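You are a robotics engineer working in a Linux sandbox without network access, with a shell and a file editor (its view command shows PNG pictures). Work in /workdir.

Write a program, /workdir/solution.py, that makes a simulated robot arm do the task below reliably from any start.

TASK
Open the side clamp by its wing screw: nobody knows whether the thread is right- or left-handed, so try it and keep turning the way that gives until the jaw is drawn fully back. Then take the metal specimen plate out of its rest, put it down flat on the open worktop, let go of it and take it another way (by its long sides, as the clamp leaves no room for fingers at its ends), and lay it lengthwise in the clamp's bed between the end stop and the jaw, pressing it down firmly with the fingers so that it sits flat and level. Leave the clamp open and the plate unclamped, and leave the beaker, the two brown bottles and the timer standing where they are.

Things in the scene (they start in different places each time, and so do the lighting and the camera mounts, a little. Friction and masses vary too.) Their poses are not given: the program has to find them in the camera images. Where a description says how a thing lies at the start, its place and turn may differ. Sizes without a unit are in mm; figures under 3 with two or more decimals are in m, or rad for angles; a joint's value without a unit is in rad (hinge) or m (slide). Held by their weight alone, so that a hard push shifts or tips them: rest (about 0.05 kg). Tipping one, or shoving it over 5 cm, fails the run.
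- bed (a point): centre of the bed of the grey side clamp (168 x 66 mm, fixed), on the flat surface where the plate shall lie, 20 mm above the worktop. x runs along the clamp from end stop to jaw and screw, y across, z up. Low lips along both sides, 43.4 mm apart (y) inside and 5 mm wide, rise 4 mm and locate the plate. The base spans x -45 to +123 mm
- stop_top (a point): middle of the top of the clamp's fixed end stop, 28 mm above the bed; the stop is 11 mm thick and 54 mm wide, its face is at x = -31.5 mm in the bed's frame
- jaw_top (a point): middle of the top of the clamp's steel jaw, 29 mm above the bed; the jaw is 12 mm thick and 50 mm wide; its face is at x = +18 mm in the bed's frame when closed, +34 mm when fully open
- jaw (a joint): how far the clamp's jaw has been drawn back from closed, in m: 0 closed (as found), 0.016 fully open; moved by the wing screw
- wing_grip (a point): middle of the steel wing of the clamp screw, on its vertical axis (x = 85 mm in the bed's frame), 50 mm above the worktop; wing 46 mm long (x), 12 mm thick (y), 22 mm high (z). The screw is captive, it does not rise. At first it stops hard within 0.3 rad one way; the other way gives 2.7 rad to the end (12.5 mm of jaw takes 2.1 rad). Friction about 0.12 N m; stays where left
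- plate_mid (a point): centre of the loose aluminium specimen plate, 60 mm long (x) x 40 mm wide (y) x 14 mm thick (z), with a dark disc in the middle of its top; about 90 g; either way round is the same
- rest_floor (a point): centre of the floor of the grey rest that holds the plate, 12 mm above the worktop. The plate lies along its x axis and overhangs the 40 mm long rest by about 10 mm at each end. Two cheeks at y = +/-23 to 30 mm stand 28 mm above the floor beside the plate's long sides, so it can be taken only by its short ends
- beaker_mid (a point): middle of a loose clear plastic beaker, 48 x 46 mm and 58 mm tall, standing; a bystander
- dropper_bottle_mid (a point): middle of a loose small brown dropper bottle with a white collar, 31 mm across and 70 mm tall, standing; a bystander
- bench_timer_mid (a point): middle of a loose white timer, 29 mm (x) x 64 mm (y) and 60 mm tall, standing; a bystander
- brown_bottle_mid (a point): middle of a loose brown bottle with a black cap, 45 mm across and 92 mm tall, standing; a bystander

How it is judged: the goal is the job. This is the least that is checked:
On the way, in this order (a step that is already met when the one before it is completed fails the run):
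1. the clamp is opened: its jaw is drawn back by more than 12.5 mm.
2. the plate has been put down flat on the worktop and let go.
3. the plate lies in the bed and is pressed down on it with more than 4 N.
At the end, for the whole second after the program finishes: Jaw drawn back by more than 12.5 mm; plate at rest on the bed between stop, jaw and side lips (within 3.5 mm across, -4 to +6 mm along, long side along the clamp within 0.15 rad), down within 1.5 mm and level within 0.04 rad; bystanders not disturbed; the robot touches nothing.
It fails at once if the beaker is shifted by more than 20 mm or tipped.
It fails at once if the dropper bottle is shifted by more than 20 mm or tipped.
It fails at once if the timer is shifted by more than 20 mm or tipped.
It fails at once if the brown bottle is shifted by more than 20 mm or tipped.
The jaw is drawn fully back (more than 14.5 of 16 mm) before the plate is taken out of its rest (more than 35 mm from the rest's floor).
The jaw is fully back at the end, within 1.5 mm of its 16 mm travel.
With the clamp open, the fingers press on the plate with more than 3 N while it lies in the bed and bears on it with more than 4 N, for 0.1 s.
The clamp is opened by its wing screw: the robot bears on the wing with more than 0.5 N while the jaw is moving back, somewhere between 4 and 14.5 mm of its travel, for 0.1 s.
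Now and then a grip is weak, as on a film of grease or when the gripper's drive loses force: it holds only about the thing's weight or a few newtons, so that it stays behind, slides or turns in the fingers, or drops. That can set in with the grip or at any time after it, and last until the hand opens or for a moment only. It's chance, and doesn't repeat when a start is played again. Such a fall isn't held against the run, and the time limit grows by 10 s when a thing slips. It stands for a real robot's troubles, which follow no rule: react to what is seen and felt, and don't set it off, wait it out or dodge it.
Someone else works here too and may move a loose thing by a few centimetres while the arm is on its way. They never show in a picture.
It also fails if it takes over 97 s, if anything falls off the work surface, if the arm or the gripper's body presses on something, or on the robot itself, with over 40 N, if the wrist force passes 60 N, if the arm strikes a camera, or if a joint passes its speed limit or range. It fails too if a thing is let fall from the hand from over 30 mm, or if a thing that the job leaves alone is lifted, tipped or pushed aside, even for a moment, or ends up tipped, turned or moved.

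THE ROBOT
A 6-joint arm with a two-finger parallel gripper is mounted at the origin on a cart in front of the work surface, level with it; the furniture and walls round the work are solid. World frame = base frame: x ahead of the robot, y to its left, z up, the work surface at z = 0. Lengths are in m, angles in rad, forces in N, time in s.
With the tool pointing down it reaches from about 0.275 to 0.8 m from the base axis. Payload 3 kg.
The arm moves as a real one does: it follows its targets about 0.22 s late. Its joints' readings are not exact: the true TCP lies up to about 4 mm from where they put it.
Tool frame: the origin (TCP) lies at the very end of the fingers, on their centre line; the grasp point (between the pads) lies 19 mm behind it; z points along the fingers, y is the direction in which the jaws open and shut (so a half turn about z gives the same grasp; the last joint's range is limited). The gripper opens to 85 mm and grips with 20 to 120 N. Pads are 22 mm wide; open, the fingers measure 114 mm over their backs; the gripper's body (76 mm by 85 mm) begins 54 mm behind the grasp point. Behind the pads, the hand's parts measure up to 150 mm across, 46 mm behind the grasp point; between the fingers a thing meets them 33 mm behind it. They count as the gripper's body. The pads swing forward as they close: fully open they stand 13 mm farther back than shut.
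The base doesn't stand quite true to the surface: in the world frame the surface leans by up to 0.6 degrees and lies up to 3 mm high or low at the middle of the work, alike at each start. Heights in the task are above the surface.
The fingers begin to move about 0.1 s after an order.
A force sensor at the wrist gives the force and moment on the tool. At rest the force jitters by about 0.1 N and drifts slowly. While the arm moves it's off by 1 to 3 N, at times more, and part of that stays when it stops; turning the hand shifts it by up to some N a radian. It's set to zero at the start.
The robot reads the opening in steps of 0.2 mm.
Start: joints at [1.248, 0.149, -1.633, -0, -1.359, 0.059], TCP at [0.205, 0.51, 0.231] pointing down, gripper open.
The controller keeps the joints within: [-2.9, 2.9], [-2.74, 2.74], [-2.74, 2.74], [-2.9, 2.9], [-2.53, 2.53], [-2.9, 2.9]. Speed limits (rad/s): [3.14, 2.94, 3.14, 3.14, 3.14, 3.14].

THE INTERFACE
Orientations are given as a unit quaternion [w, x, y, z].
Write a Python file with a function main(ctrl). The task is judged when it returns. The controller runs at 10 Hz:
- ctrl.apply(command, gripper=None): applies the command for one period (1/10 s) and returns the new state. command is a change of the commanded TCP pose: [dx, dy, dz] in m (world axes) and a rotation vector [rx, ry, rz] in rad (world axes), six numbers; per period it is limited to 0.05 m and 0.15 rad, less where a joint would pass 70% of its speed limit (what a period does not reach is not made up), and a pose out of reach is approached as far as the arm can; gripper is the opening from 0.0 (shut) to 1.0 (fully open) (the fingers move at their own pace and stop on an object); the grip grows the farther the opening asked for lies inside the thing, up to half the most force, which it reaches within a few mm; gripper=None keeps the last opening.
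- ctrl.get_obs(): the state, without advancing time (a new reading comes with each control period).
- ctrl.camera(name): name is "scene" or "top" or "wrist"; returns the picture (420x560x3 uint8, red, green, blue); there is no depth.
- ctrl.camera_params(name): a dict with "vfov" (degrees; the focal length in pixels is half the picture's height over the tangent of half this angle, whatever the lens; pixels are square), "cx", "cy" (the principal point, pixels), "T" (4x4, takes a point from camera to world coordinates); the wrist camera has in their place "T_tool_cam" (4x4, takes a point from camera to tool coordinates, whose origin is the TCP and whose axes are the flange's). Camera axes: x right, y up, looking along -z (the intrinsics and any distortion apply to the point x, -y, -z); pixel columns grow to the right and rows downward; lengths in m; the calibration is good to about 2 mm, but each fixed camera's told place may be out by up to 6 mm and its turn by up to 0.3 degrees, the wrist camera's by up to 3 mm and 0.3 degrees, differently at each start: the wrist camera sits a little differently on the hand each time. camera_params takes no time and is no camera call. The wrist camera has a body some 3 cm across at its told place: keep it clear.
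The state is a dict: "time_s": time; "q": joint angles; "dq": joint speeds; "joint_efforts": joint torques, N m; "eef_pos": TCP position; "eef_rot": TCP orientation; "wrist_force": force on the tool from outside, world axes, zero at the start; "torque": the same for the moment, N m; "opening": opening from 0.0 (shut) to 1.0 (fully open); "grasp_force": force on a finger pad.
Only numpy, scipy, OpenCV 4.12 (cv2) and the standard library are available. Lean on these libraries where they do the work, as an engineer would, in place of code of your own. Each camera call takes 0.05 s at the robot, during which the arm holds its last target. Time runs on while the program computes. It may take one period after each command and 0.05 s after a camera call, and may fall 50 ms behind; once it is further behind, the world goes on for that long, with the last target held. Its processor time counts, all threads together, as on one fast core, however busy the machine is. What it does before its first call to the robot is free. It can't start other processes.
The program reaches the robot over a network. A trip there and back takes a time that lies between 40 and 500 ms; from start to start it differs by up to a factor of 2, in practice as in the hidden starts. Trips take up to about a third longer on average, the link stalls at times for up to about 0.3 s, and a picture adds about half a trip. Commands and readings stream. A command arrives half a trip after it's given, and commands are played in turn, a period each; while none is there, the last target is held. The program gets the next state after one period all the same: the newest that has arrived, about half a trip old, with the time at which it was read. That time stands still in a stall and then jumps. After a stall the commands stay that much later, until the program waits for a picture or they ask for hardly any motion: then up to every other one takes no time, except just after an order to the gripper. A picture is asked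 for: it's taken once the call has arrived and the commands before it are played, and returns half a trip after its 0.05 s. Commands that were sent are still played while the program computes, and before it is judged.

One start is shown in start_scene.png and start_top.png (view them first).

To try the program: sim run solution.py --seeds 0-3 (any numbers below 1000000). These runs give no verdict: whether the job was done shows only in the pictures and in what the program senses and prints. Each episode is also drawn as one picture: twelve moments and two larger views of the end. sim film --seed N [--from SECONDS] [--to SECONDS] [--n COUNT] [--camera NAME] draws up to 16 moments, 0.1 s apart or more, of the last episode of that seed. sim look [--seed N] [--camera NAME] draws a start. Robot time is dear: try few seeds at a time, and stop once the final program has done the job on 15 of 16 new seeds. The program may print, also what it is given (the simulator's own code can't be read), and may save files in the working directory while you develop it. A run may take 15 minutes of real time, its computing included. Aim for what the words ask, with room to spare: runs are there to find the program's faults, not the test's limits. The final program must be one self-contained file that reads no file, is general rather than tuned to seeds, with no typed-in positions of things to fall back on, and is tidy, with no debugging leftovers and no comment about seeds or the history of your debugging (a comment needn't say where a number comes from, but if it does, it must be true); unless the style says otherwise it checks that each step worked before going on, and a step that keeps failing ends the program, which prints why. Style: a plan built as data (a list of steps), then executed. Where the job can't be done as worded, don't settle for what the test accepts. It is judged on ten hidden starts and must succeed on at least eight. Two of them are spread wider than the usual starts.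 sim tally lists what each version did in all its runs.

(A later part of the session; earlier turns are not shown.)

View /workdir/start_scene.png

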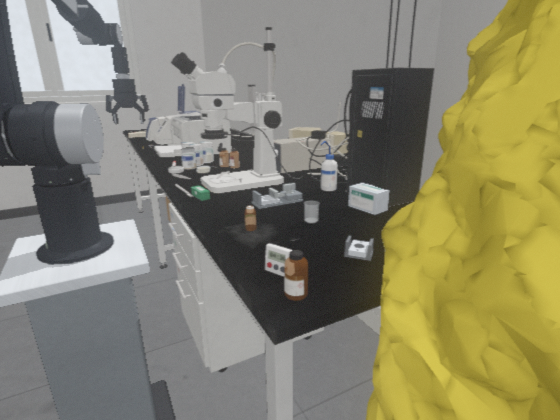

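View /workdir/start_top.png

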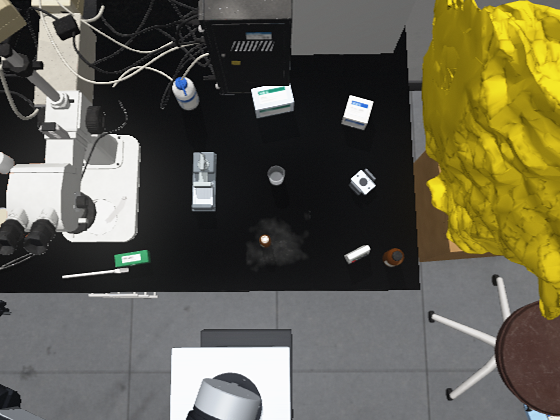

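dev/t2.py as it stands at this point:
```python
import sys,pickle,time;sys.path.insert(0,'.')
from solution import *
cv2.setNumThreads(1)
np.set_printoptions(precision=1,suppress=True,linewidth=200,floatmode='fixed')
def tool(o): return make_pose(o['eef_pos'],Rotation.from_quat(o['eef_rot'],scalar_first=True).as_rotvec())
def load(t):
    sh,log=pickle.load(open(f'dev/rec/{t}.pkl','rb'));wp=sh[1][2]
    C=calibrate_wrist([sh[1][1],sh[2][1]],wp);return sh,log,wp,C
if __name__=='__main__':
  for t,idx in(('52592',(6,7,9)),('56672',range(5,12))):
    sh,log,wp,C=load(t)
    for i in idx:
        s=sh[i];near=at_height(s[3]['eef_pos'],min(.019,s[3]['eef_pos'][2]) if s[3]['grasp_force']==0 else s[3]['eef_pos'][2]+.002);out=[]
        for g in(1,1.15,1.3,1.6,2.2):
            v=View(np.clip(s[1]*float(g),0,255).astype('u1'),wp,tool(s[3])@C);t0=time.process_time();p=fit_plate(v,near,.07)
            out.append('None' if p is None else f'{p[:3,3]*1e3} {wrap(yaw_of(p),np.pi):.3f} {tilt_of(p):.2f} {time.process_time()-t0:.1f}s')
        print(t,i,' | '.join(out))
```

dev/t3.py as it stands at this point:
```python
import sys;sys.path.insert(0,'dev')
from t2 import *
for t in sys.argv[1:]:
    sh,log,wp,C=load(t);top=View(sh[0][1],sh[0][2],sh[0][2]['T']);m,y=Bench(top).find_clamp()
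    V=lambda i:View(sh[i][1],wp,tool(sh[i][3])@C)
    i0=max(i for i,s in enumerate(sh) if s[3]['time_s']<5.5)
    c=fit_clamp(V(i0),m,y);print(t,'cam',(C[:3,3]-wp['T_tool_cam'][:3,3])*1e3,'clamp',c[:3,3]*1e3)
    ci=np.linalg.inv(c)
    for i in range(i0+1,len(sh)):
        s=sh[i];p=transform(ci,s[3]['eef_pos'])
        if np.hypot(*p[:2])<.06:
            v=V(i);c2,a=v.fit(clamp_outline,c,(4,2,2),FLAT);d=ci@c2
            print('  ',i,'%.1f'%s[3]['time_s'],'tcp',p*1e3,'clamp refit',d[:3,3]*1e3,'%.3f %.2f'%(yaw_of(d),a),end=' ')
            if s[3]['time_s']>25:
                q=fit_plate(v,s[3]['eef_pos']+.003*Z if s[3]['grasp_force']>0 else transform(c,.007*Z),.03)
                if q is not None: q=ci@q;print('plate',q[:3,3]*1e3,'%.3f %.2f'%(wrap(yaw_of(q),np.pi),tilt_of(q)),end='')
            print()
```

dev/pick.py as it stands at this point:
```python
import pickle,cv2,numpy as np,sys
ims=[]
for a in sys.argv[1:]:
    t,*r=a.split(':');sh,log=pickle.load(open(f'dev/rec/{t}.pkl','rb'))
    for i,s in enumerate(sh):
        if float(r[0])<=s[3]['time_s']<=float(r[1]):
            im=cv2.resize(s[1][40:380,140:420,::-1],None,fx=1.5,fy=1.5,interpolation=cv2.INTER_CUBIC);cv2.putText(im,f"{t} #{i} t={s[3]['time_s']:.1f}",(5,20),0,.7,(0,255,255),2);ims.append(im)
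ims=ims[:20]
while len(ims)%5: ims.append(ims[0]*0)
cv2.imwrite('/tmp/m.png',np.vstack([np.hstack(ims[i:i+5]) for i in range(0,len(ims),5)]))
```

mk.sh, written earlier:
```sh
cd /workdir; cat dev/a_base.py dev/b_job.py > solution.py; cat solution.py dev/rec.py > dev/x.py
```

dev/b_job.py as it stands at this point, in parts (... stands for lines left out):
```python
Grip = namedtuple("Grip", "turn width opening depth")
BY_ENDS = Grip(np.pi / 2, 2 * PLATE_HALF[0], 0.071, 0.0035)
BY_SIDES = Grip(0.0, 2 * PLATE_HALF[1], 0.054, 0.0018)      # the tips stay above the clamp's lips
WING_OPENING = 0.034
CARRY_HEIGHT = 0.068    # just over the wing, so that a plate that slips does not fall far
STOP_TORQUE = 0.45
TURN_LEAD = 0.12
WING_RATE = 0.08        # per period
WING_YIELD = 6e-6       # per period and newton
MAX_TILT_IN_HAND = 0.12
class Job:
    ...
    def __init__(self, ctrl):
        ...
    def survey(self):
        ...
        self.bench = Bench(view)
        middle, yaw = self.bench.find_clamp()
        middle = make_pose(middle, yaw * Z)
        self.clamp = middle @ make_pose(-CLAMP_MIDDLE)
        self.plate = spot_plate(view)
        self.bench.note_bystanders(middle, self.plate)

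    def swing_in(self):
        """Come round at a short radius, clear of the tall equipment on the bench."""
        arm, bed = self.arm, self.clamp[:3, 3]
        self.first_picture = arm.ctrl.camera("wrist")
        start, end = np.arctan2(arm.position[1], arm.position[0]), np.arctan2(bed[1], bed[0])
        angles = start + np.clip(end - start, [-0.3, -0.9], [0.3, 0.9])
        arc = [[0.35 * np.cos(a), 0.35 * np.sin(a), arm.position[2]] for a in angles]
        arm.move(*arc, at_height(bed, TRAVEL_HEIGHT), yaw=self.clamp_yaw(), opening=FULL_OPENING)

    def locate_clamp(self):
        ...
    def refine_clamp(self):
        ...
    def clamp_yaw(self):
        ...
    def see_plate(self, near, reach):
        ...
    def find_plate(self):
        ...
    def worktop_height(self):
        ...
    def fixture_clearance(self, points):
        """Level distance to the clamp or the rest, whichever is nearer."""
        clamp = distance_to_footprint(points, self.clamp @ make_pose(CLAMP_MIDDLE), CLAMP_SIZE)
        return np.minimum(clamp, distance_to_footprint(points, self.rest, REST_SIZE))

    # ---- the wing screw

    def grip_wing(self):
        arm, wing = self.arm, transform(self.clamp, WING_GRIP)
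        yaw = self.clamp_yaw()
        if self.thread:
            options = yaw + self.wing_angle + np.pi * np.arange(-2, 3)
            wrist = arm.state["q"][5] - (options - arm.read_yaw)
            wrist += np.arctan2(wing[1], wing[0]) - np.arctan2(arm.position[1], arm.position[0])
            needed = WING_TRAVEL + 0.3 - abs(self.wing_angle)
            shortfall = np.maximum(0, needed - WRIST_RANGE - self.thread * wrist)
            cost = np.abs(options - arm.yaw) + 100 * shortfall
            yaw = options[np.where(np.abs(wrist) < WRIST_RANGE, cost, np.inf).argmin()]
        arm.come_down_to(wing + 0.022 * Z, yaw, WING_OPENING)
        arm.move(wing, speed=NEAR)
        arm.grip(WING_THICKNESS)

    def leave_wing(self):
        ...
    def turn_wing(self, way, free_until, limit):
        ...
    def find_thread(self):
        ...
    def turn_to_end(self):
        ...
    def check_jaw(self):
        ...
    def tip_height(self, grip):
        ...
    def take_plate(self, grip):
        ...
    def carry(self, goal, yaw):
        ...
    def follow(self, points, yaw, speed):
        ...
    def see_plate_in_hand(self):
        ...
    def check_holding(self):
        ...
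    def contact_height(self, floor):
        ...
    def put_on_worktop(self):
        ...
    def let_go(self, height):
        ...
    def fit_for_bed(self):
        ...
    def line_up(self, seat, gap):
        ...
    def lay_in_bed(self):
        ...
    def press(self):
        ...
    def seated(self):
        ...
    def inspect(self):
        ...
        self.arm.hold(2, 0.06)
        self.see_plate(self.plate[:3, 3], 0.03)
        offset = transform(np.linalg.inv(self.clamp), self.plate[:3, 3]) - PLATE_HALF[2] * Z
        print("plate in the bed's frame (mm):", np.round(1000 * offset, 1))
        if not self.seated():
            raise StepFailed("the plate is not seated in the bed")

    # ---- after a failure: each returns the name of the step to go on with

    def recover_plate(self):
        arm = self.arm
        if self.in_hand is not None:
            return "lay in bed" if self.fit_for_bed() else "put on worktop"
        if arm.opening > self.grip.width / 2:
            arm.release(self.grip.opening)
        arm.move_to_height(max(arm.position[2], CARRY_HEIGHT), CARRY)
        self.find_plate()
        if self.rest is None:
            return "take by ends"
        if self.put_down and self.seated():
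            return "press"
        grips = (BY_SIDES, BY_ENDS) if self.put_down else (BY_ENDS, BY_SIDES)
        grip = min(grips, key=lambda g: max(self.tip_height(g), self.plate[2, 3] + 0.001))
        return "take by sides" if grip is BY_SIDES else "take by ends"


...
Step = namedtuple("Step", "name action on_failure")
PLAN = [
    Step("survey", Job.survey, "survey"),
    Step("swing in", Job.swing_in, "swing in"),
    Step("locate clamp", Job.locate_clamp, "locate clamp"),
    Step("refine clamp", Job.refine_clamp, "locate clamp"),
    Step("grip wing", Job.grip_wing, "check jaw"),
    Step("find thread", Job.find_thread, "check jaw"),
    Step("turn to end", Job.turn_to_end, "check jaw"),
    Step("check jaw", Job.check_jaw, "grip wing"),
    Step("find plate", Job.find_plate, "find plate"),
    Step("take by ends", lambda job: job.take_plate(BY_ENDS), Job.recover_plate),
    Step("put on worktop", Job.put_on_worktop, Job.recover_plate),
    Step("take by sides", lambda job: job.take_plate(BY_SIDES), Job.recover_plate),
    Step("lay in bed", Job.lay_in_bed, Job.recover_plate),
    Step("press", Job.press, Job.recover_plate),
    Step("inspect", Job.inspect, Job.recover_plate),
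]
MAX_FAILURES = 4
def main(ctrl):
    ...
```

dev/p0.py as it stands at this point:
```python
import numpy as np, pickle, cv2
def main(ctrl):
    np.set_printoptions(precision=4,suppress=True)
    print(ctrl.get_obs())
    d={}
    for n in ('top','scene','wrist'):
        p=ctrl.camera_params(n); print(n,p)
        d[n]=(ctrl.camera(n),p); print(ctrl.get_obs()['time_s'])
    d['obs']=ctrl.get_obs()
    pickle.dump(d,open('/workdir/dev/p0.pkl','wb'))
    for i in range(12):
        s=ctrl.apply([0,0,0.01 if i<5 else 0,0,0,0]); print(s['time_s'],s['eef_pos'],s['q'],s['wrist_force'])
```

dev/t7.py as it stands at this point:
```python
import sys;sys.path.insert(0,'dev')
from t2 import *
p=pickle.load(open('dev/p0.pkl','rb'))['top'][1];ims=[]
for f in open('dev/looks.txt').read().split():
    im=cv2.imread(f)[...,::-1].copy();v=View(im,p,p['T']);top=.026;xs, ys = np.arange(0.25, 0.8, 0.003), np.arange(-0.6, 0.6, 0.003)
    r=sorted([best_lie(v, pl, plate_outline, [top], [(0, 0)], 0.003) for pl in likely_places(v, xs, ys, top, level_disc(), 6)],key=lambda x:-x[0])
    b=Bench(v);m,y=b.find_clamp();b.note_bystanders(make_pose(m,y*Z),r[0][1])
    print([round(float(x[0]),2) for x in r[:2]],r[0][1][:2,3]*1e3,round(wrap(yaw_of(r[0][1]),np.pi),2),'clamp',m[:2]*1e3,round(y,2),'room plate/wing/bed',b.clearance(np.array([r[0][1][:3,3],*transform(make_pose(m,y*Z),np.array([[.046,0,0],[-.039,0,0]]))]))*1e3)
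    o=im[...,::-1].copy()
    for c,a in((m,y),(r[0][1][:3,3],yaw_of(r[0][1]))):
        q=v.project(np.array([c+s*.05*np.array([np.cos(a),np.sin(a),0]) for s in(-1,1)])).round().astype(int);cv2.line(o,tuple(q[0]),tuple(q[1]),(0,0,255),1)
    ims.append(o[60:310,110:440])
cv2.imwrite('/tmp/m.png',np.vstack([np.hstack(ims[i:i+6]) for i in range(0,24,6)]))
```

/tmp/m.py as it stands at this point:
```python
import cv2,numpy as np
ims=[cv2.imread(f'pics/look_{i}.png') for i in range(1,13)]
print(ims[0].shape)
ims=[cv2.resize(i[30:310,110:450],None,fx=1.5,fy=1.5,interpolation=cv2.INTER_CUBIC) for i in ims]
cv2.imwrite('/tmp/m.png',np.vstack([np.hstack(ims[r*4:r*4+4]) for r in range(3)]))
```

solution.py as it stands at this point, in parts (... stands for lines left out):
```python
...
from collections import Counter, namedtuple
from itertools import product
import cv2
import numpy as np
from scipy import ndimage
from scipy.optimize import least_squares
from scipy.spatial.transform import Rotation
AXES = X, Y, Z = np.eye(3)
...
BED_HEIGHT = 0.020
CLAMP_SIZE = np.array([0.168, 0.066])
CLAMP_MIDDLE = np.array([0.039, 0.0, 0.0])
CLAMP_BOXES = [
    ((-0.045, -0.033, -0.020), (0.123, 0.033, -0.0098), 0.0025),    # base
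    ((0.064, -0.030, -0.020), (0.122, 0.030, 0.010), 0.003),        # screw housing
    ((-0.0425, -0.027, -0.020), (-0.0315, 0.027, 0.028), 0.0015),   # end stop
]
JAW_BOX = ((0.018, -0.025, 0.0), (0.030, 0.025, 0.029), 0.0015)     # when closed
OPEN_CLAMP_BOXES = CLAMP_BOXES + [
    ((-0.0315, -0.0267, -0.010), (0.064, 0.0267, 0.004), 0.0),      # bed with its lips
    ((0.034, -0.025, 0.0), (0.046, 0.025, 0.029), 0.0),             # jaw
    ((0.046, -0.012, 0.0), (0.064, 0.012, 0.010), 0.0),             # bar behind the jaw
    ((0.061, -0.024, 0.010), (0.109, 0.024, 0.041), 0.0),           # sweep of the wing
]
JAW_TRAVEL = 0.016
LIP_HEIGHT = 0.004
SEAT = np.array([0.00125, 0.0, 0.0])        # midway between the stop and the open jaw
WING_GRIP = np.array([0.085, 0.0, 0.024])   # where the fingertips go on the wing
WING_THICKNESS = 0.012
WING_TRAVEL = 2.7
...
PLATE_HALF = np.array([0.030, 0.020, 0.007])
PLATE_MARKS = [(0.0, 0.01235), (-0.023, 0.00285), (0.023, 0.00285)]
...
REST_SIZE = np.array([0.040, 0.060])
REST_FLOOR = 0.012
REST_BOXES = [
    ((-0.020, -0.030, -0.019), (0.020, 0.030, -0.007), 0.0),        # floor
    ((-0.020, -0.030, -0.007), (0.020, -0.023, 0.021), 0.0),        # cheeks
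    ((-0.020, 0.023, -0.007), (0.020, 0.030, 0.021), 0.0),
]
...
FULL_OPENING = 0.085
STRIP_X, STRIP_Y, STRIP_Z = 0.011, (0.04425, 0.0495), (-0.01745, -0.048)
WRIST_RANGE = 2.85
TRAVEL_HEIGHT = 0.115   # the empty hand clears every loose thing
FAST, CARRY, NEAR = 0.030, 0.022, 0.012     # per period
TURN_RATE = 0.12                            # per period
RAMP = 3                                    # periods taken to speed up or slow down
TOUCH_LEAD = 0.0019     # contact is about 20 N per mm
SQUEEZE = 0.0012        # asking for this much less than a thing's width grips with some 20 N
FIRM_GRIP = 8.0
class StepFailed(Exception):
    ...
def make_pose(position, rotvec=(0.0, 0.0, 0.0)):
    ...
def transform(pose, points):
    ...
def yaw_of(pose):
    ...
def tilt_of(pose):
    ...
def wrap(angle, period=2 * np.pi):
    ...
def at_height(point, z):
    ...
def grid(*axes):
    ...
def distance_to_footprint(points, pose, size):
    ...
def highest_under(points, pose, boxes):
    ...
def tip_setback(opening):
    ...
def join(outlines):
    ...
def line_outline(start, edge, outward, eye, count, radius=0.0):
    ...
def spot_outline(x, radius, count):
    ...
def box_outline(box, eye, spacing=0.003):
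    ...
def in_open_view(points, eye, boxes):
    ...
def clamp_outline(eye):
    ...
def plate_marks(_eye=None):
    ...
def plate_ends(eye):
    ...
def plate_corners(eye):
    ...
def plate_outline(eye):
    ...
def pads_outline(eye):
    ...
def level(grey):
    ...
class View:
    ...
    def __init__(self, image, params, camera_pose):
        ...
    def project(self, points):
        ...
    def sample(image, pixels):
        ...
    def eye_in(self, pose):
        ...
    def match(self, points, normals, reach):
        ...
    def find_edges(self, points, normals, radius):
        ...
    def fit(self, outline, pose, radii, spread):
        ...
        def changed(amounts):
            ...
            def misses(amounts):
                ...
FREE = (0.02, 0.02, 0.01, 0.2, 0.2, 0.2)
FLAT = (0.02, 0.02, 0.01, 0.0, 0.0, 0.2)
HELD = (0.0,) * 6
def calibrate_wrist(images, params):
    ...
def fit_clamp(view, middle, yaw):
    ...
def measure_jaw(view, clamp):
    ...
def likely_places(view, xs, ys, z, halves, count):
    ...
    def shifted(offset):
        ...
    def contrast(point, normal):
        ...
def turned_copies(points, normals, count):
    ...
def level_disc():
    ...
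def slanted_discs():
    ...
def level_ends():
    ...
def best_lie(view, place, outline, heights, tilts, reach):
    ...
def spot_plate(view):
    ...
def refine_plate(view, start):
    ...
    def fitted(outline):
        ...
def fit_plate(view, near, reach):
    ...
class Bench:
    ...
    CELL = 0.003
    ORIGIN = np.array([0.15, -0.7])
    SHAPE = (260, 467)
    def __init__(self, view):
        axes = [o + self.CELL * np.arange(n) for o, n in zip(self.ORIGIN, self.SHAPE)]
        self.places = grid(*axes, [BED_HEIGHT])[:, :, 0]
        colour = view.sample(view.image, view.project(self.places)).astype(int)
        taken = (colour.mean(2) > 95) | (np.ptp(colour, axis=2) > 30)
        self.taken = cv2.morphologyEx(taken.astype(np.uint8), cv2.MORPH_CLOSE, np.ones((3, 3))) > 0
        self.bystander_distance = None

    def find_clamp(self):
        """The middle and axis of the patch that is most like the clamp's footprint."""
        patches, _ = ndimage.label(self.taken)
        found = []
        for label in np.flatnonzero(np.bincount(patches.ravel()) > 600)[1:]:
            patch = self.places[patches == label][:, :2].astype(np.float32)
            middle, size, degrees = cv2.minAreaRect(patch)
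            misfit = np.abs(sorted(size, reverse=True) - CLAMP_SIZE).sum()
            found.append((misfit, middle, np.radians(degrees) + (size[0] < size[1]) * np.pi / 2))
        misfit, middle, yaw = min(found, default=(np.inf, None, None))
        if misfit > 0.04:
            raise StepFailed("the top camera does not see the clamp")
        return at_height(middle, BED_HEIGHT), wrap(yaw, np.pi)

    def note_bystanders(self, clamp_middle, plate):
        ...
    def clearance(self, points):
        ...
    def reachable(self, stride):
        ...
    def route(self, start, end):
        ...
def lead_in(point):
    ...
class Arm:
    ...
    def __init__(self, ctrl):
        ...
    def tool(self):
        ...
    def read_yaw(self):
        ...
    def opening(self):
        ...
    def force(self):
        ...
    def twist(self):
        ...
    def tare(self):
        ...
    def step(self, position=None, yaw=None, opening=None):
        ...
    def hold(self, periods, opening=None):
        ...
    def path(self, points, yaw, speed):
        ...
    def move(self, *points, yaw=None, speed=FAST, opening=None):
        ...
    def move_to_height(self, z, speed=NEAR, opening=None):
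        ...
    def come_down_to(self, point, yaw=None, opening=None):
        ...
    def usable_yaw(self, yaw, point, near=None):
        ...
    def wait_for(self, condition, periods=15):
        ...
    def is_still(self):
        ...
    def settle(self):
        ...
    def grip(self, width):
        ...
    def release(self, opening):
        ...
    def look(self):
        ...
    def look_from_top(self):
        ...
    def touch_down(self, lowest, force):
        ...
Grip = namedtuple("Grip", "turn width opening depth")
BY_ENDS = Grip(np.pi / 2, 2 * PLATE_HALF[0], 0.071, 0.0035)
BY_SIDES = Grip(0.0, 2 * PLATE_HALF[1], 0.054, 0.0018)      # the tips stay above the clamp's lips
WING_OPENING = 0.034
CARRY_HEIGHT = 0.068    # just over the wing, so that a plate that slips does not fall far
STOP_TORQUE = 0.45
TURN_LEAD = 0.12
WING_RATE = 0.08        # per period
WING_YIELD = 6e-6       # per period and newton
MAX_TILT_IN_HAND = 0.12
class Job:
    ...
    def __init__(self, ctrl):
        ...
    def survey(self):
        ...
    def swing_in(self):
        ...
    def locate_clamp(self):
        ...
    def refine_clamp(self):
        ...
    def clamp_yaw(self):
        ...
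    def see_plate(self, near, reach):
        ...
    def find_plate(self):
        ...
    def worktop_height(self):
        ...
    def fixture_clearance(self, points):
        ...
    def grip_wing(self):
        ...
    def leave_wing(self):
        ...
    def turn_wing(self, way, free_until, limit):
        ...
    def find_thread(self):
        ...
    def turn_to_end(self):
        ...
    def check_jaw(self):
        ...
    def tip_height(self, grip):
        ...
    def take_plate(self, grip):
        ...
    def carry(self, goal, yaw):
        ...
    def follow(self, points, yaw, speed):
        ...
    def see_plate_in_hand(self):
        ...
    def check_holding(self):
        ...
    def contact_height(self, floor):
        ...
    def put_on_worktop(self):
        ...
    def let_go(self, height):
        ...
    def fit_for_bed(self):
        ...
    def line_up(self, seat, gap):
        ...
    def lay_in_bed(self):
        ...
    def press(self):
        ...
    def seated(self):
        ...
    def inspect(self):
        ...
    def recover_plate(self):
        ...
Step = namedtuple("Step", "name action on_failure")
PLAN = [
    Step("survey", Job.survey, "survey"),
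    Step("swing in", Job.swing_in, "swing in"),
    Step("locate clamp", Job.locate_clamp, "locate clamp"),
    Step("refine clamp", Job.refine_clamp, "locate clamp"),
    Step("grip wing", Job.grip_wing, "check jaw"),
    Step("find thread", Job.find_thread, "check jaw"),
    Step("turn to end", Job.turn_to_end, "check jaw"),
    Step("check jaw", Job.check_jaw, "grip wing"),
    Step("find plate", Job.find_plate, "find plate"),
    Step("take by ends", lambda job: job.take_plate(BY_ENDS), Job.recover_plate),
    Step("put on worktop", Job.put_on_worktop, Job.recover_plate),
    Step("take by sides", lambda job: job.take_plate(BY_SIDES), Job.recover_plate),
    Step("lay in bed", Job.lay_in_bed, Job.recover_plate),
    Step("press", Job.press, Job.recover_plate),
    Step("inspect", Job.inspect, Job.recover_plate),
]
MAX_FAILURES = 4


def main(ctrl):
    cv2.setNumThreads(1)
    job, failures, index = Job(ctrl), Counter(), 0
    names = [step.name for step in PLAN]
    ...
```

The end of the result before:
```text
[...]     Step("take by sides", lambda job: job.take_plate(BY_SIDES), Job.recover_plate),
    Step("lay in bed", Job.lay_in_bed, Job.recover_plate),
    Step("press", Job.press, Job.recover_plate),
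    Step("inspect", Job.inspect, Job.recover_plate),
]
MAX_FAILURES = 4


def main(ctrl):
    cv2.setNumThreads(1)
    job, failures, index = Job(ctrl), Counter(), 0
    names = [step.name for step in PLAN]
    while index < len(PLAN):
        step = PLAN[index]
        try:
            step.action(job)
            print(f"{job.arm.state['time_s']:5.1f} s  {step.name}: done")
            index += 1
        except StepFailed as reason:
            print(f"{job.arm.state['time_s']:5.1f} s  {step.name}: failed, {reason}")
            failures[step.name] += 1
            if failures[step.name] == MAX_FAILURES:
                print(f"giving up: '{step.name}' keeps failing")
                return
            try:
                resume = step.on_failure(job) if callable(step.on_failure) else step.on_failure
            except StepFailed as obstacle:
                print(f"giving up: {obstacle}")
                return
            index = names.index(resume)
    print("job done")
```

```bash
cd /workdir; python3 - <<'E'
s=open('dev/a_base.py').read()
def rep(a,b):
    global s
    assert s.count(a)==1,(s.count(a),a); s=s.replace(a,b)
rep('''        taken = (colour.mean(2) > 95) | (np.ptp(colour, axis=2) > 30)
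        self.taken = cv2.morphologyEx(taken.astype(np.uint8), cv2.MORPH_CLOSE, np.ones((3, 3))) > 0
''','''        grey = colour.mean(2).astype(np.uint8)
        sharp = cv2.morphologyEx(grey, cv2.MORPH_GRADIENT, np.ones((3, 3))) > 42
        # Dim parts count if their edge is sharp, which a stain's or a sheen's is not.
        taken = (grey > 100) | ((grey > 55) & sharp) | (np.ptp(colour, axis=2) > 30)
        self.taken = cv2.morphologyEx(taken.astype(np.uint8), cv2.MORPH_CLOSE, np.ones((3, 3))) > 0
''')
rep('''        patches, _ = ndimage.label(self.taken)
''','''        patches, _ = ndimage.label(ndimage.binary_fill_holes(self.taken))
''')
open('dev/a_base.py','w').write(s)
s=open('dev/b_job.py').read()
rep("    # ---- after a failure: each returns the name of the step to go on with\n\n    def recover_plate(self):\n        arm = self.arm\n",'''    def recover_plate(self):
        """After a failure, find out where the plate is; returns the step to go on with."""
        arm = self.arm
''')
rep('''    def grip_wing(self):
''','''    def grip_wing(self):
        """Once the thread is known, grip the way round that leaves the wrist room to turn."""
''')
rep("def swing_in(self):\n        \"\"\"Come round at a short radius, clear of the tall equipment on the bench.\"\"\"","def swing_in(self):\n        \"\"\"Come round close to the base, clear of the tall equipment on the bench.\"\"\"")
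open('dev/b_job.py','w').write(s)
E
sh dev/mk.sh; cat > dev/t10.py <<'E'
import sys;sys.path.insert(0,'dev')
from t2 import *
p=pickle.load(open('dev/p0.pkl','rb'))['top'][1];ims=[]
fs=open('dev/looks.txt').read().split()+[f'pics/look_{i}.png' for i in range(1,13)]
for f in fs:
    im=cv2.imread(f)[...,::-1].copy();v=View(im,p,p['T']);b=Bench(v);m,y=b.find_clamp()
    d=[]
    for g in(.6,.8,1.3):
        try:m2,y2=Bench(View(np.clip(im*g,0,255).astype('u1'),p,p['T'])).find_clamp();d.append(int(np.linalg.norm(m2-m)*1e3))
        except StepFailed:d.append('X')
    print(d,end=' ')
    ims.append((b.taken*255).astype('u1')[::-1,::-1][20:230,130:420])
cv2.imwrite('/tmp/m.png',np.vstack([np.hstack(ims[i:i+6]) for i in range(0,36,6)]))
E
python3 dev/t10.py
```

View /tmp/m.png

```text
[0, 0, 0] [0, 0, 0] [0, 0, 0] [0, 0, 0] [0, 0, 0] [0, 0, 0] [0, 0, 0] [0, 0, 0] [0, 0, 0] [0, 0, 0] [1, 1, 0] [12, 0, 0] [0, 0, 0] [0, 0, 0] [0, 0, 0] [0, 0, 0] [0, 0, 0] [0, 0, 0] [0, 0, 0] [0, 0, 0] [0, 0, 0] [0, 0, 0] [0, 0, 0] [0, 0, 0] [0, 0, 0] [0, 0, 0] [0, 0, 0] [0, 0, 0] [0, 0, 0] [0, 0, 0] [0, 0, 0] [0, 0, 0] [0, 0, 0] [0, 0, 0] [0, 0, 0] [0, 0, 0]
```

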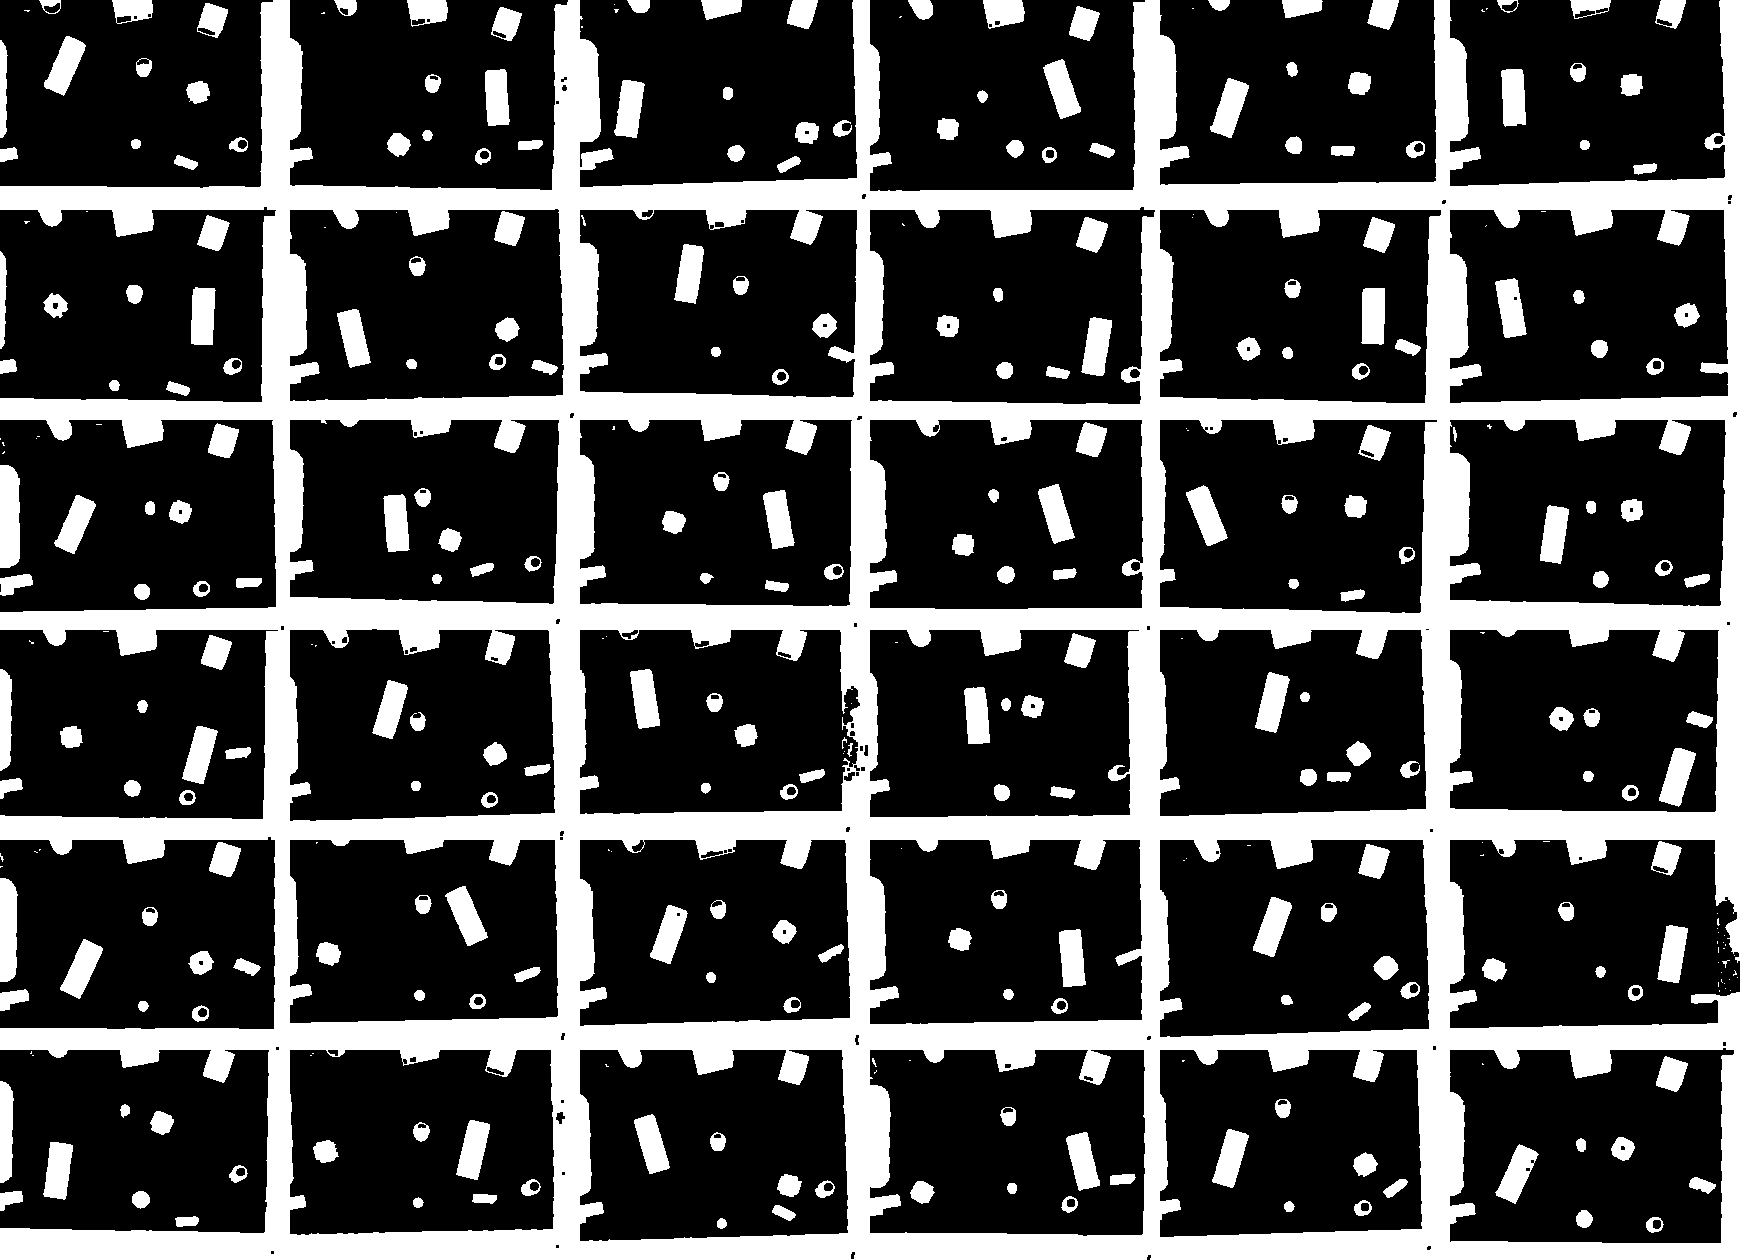

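```bash
cd /workdir; sed -i 's/ndimage.label(ndimage.binary_fill_holes(self.taken))/ndimage.label(self.taken)/' dev/a_base.py; sh dev/mk.sh; python3 dev/t10.py | grep -c X; sim run solution.py --seeds 121-123 | grep -v ': done'; sim run solution.py --seeds 113 | grep -v ': done'; sim film --seed 122 --camera top --n 4
```

```text
0
seed 121: ran (48.89 s, 0.13 s of it while the program computed)
  peaks (forces smoothed over 0.04 s; joint_speed as a share of its limit): {'wrist_N': 15.87, 'joint_speed': 0.35}
  printed:
    jaw drawn back 16.3 mm
    pressed with 16 N, top -0.1 mm from its seated height
    plate in the bed's frame (mm): [1.  0.1 0.3]
    job done
seed 122: ran (50.7 s, 0.12 s of it while the program computed)
  peaks (forces smoothed over 0.04 s; joint_speed as a share of its limit): {'wrist_N': 17.1, 'joint_speed': 0.35}
  printed:
    jaw drawn back 16.3 mm
    pressed with 17 N, top +0.1 mm from its seated height
    plate in the bed's frame (mm): [1.3 0.2 0.8]
    job done
seed 123: stopped at 97.01 s: out of time (97.01 s, 0.2 s of it while the program computed)
  peaks (forces smoothed over 0.04 s; joint_speed as a share of its limit): {'wrist_N': 19.83, 'joint_speed': 0.37}
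  printed:
    jaw drawn back 16.2 mm
    pressed with 19 N, top +1.5 mm from its seated height
     54.5 s  press: failed, the plate did not go down on the bed
    pressed with 18 N, top +1.5 mm from its seated height
     71.6 s  press: failed, the plate did not go down on the bed
    pressed with 20 N, top +1.5 mm from its seated height
     88.6 s  press: failed, the plate did not go down on the bed
seed 121 drawn, picture: /workdir/pics/film_24_121.png
seed 122 drawn, picture: /workdir/pics/film_24_122.png
seed 123 drawn, picture: /workdir/pics/film_24_123.png
3 run
seed 113: ran (50.05 s, 0.14 s of it while the program computed)
  peaks (forces smoothed over 0.04 s; joint_speed as a share of its limit): {'wrist_N': 21.6, 'joint_speed': 0.35}
  printed:
    jaw drawn back 15.7 mm
    pressed with 21 N, top +0.2 mm from its seated height
    plate in the bed's frame (mm): [1.1 0.2 0.7]
    job done
seed 113 drawn, picture: /workdir/pics/film_25_113.png
1 run
picture: /workdir/pics/part_0_122.png
```

View /workdir/pics/film_24_123.png

```bash
cd /workdir; sed 's/^MAX_FAILURES = 4/MAX_FAILURES = 1/' dev/x.py > dev/x1.py; cat >> dev/x1.py <<'E'
_p=Job.press
def _press(j):
    try:_p(j)
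    finally:
        j.arm.move_to_height(.08);j.arm.hold(2,.06);j.arm.look()
PLAN[-2]=Step("press",_press,Job.recover_plate)
E
sim run dev/x1.py --seeds 123 | tee /tmp/o.txt | grep -v ': done'; OMP_NUM_THREADS=1 python3 dev/t3.py $(grep -o 'tag [0-9]*' /tmp/o.txt | cut -c5-); python3 dev/pick.py $(grep -o 'tag [0-9]*' /tmp/o.txt | cut -c5-):0:99
```

View /tmp/m.png

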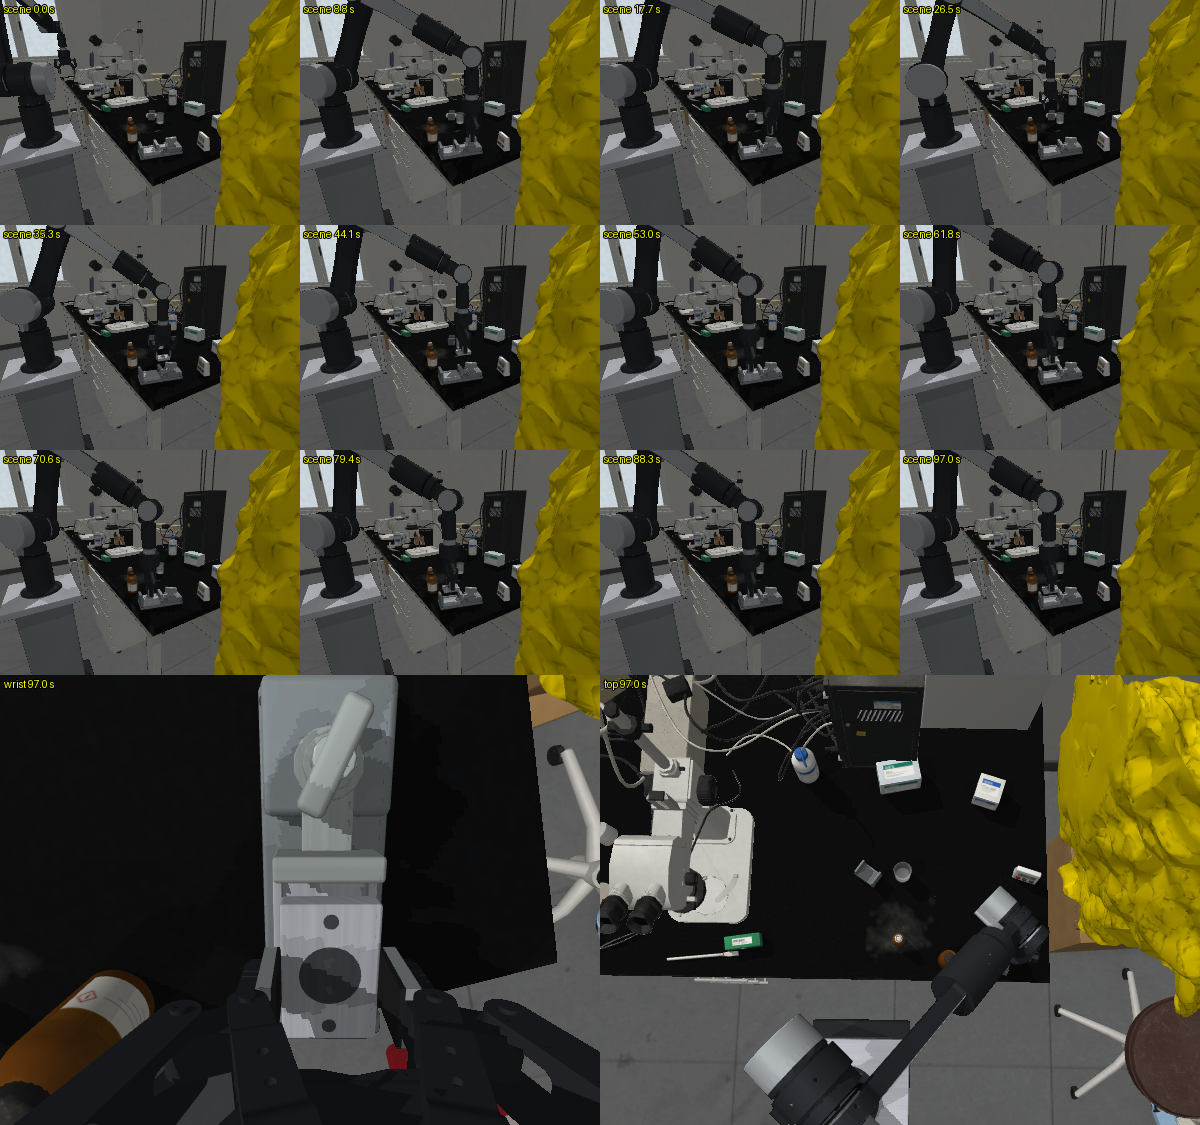

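```text
seed 123: ran (57.53 s, 0.18 s of it while the program computed)
  peaks (forces smoothed over 0.04 s; joint_speed as a share of its limit): {'wrist_N': 19.8, 'joint_speed': 0.37}
  printed:
    jaw drawn back 16.2 mm
    pressed with 19 N, top +1.5 mm from its seated height
     56.2 s  press: failed, the plate did not go down on the bed
    giving up: 'press' keeps failing
    tag 08100
seed 123 drawn, picture: /workdir/pics/film_26_123.png
1 run
08100 cam [-0.2  2.2  0.3] clamp [ 368.4 -385.0   20.2]
   3 6.2 tcp [14.1  0.3 55.7] clamp refit [ 0.1  0.1 -1.0] 0.000 0.90 
   4 22.1 tcp [ 35.3 -39.4  95.2] clamp refit [ 0.1 -0.0  0.6] -0.000 0.80 
   9 45.1 tcp [ 1.4  0.5 42.7] clamp refit [ 0.8  0.0 -2.0] 0.001 0.50 plate [ 1.6  0.5 45.5] 0.002 0.00
   10 46.8 tcp [ 1.1  0.1 14.8] clamp refit [0.3 0.3 0.2] 0.000 0.54 plate [ 1.3  0.2 17.7] 0.002 0.00
   11 56.2 tcp [ 1.2  0.2 60.3] clamp refit [ 0.1  0.1 -0.7] 0.000 0.94 plate [1.5 0.5 8.3] 0.000 0.00
```

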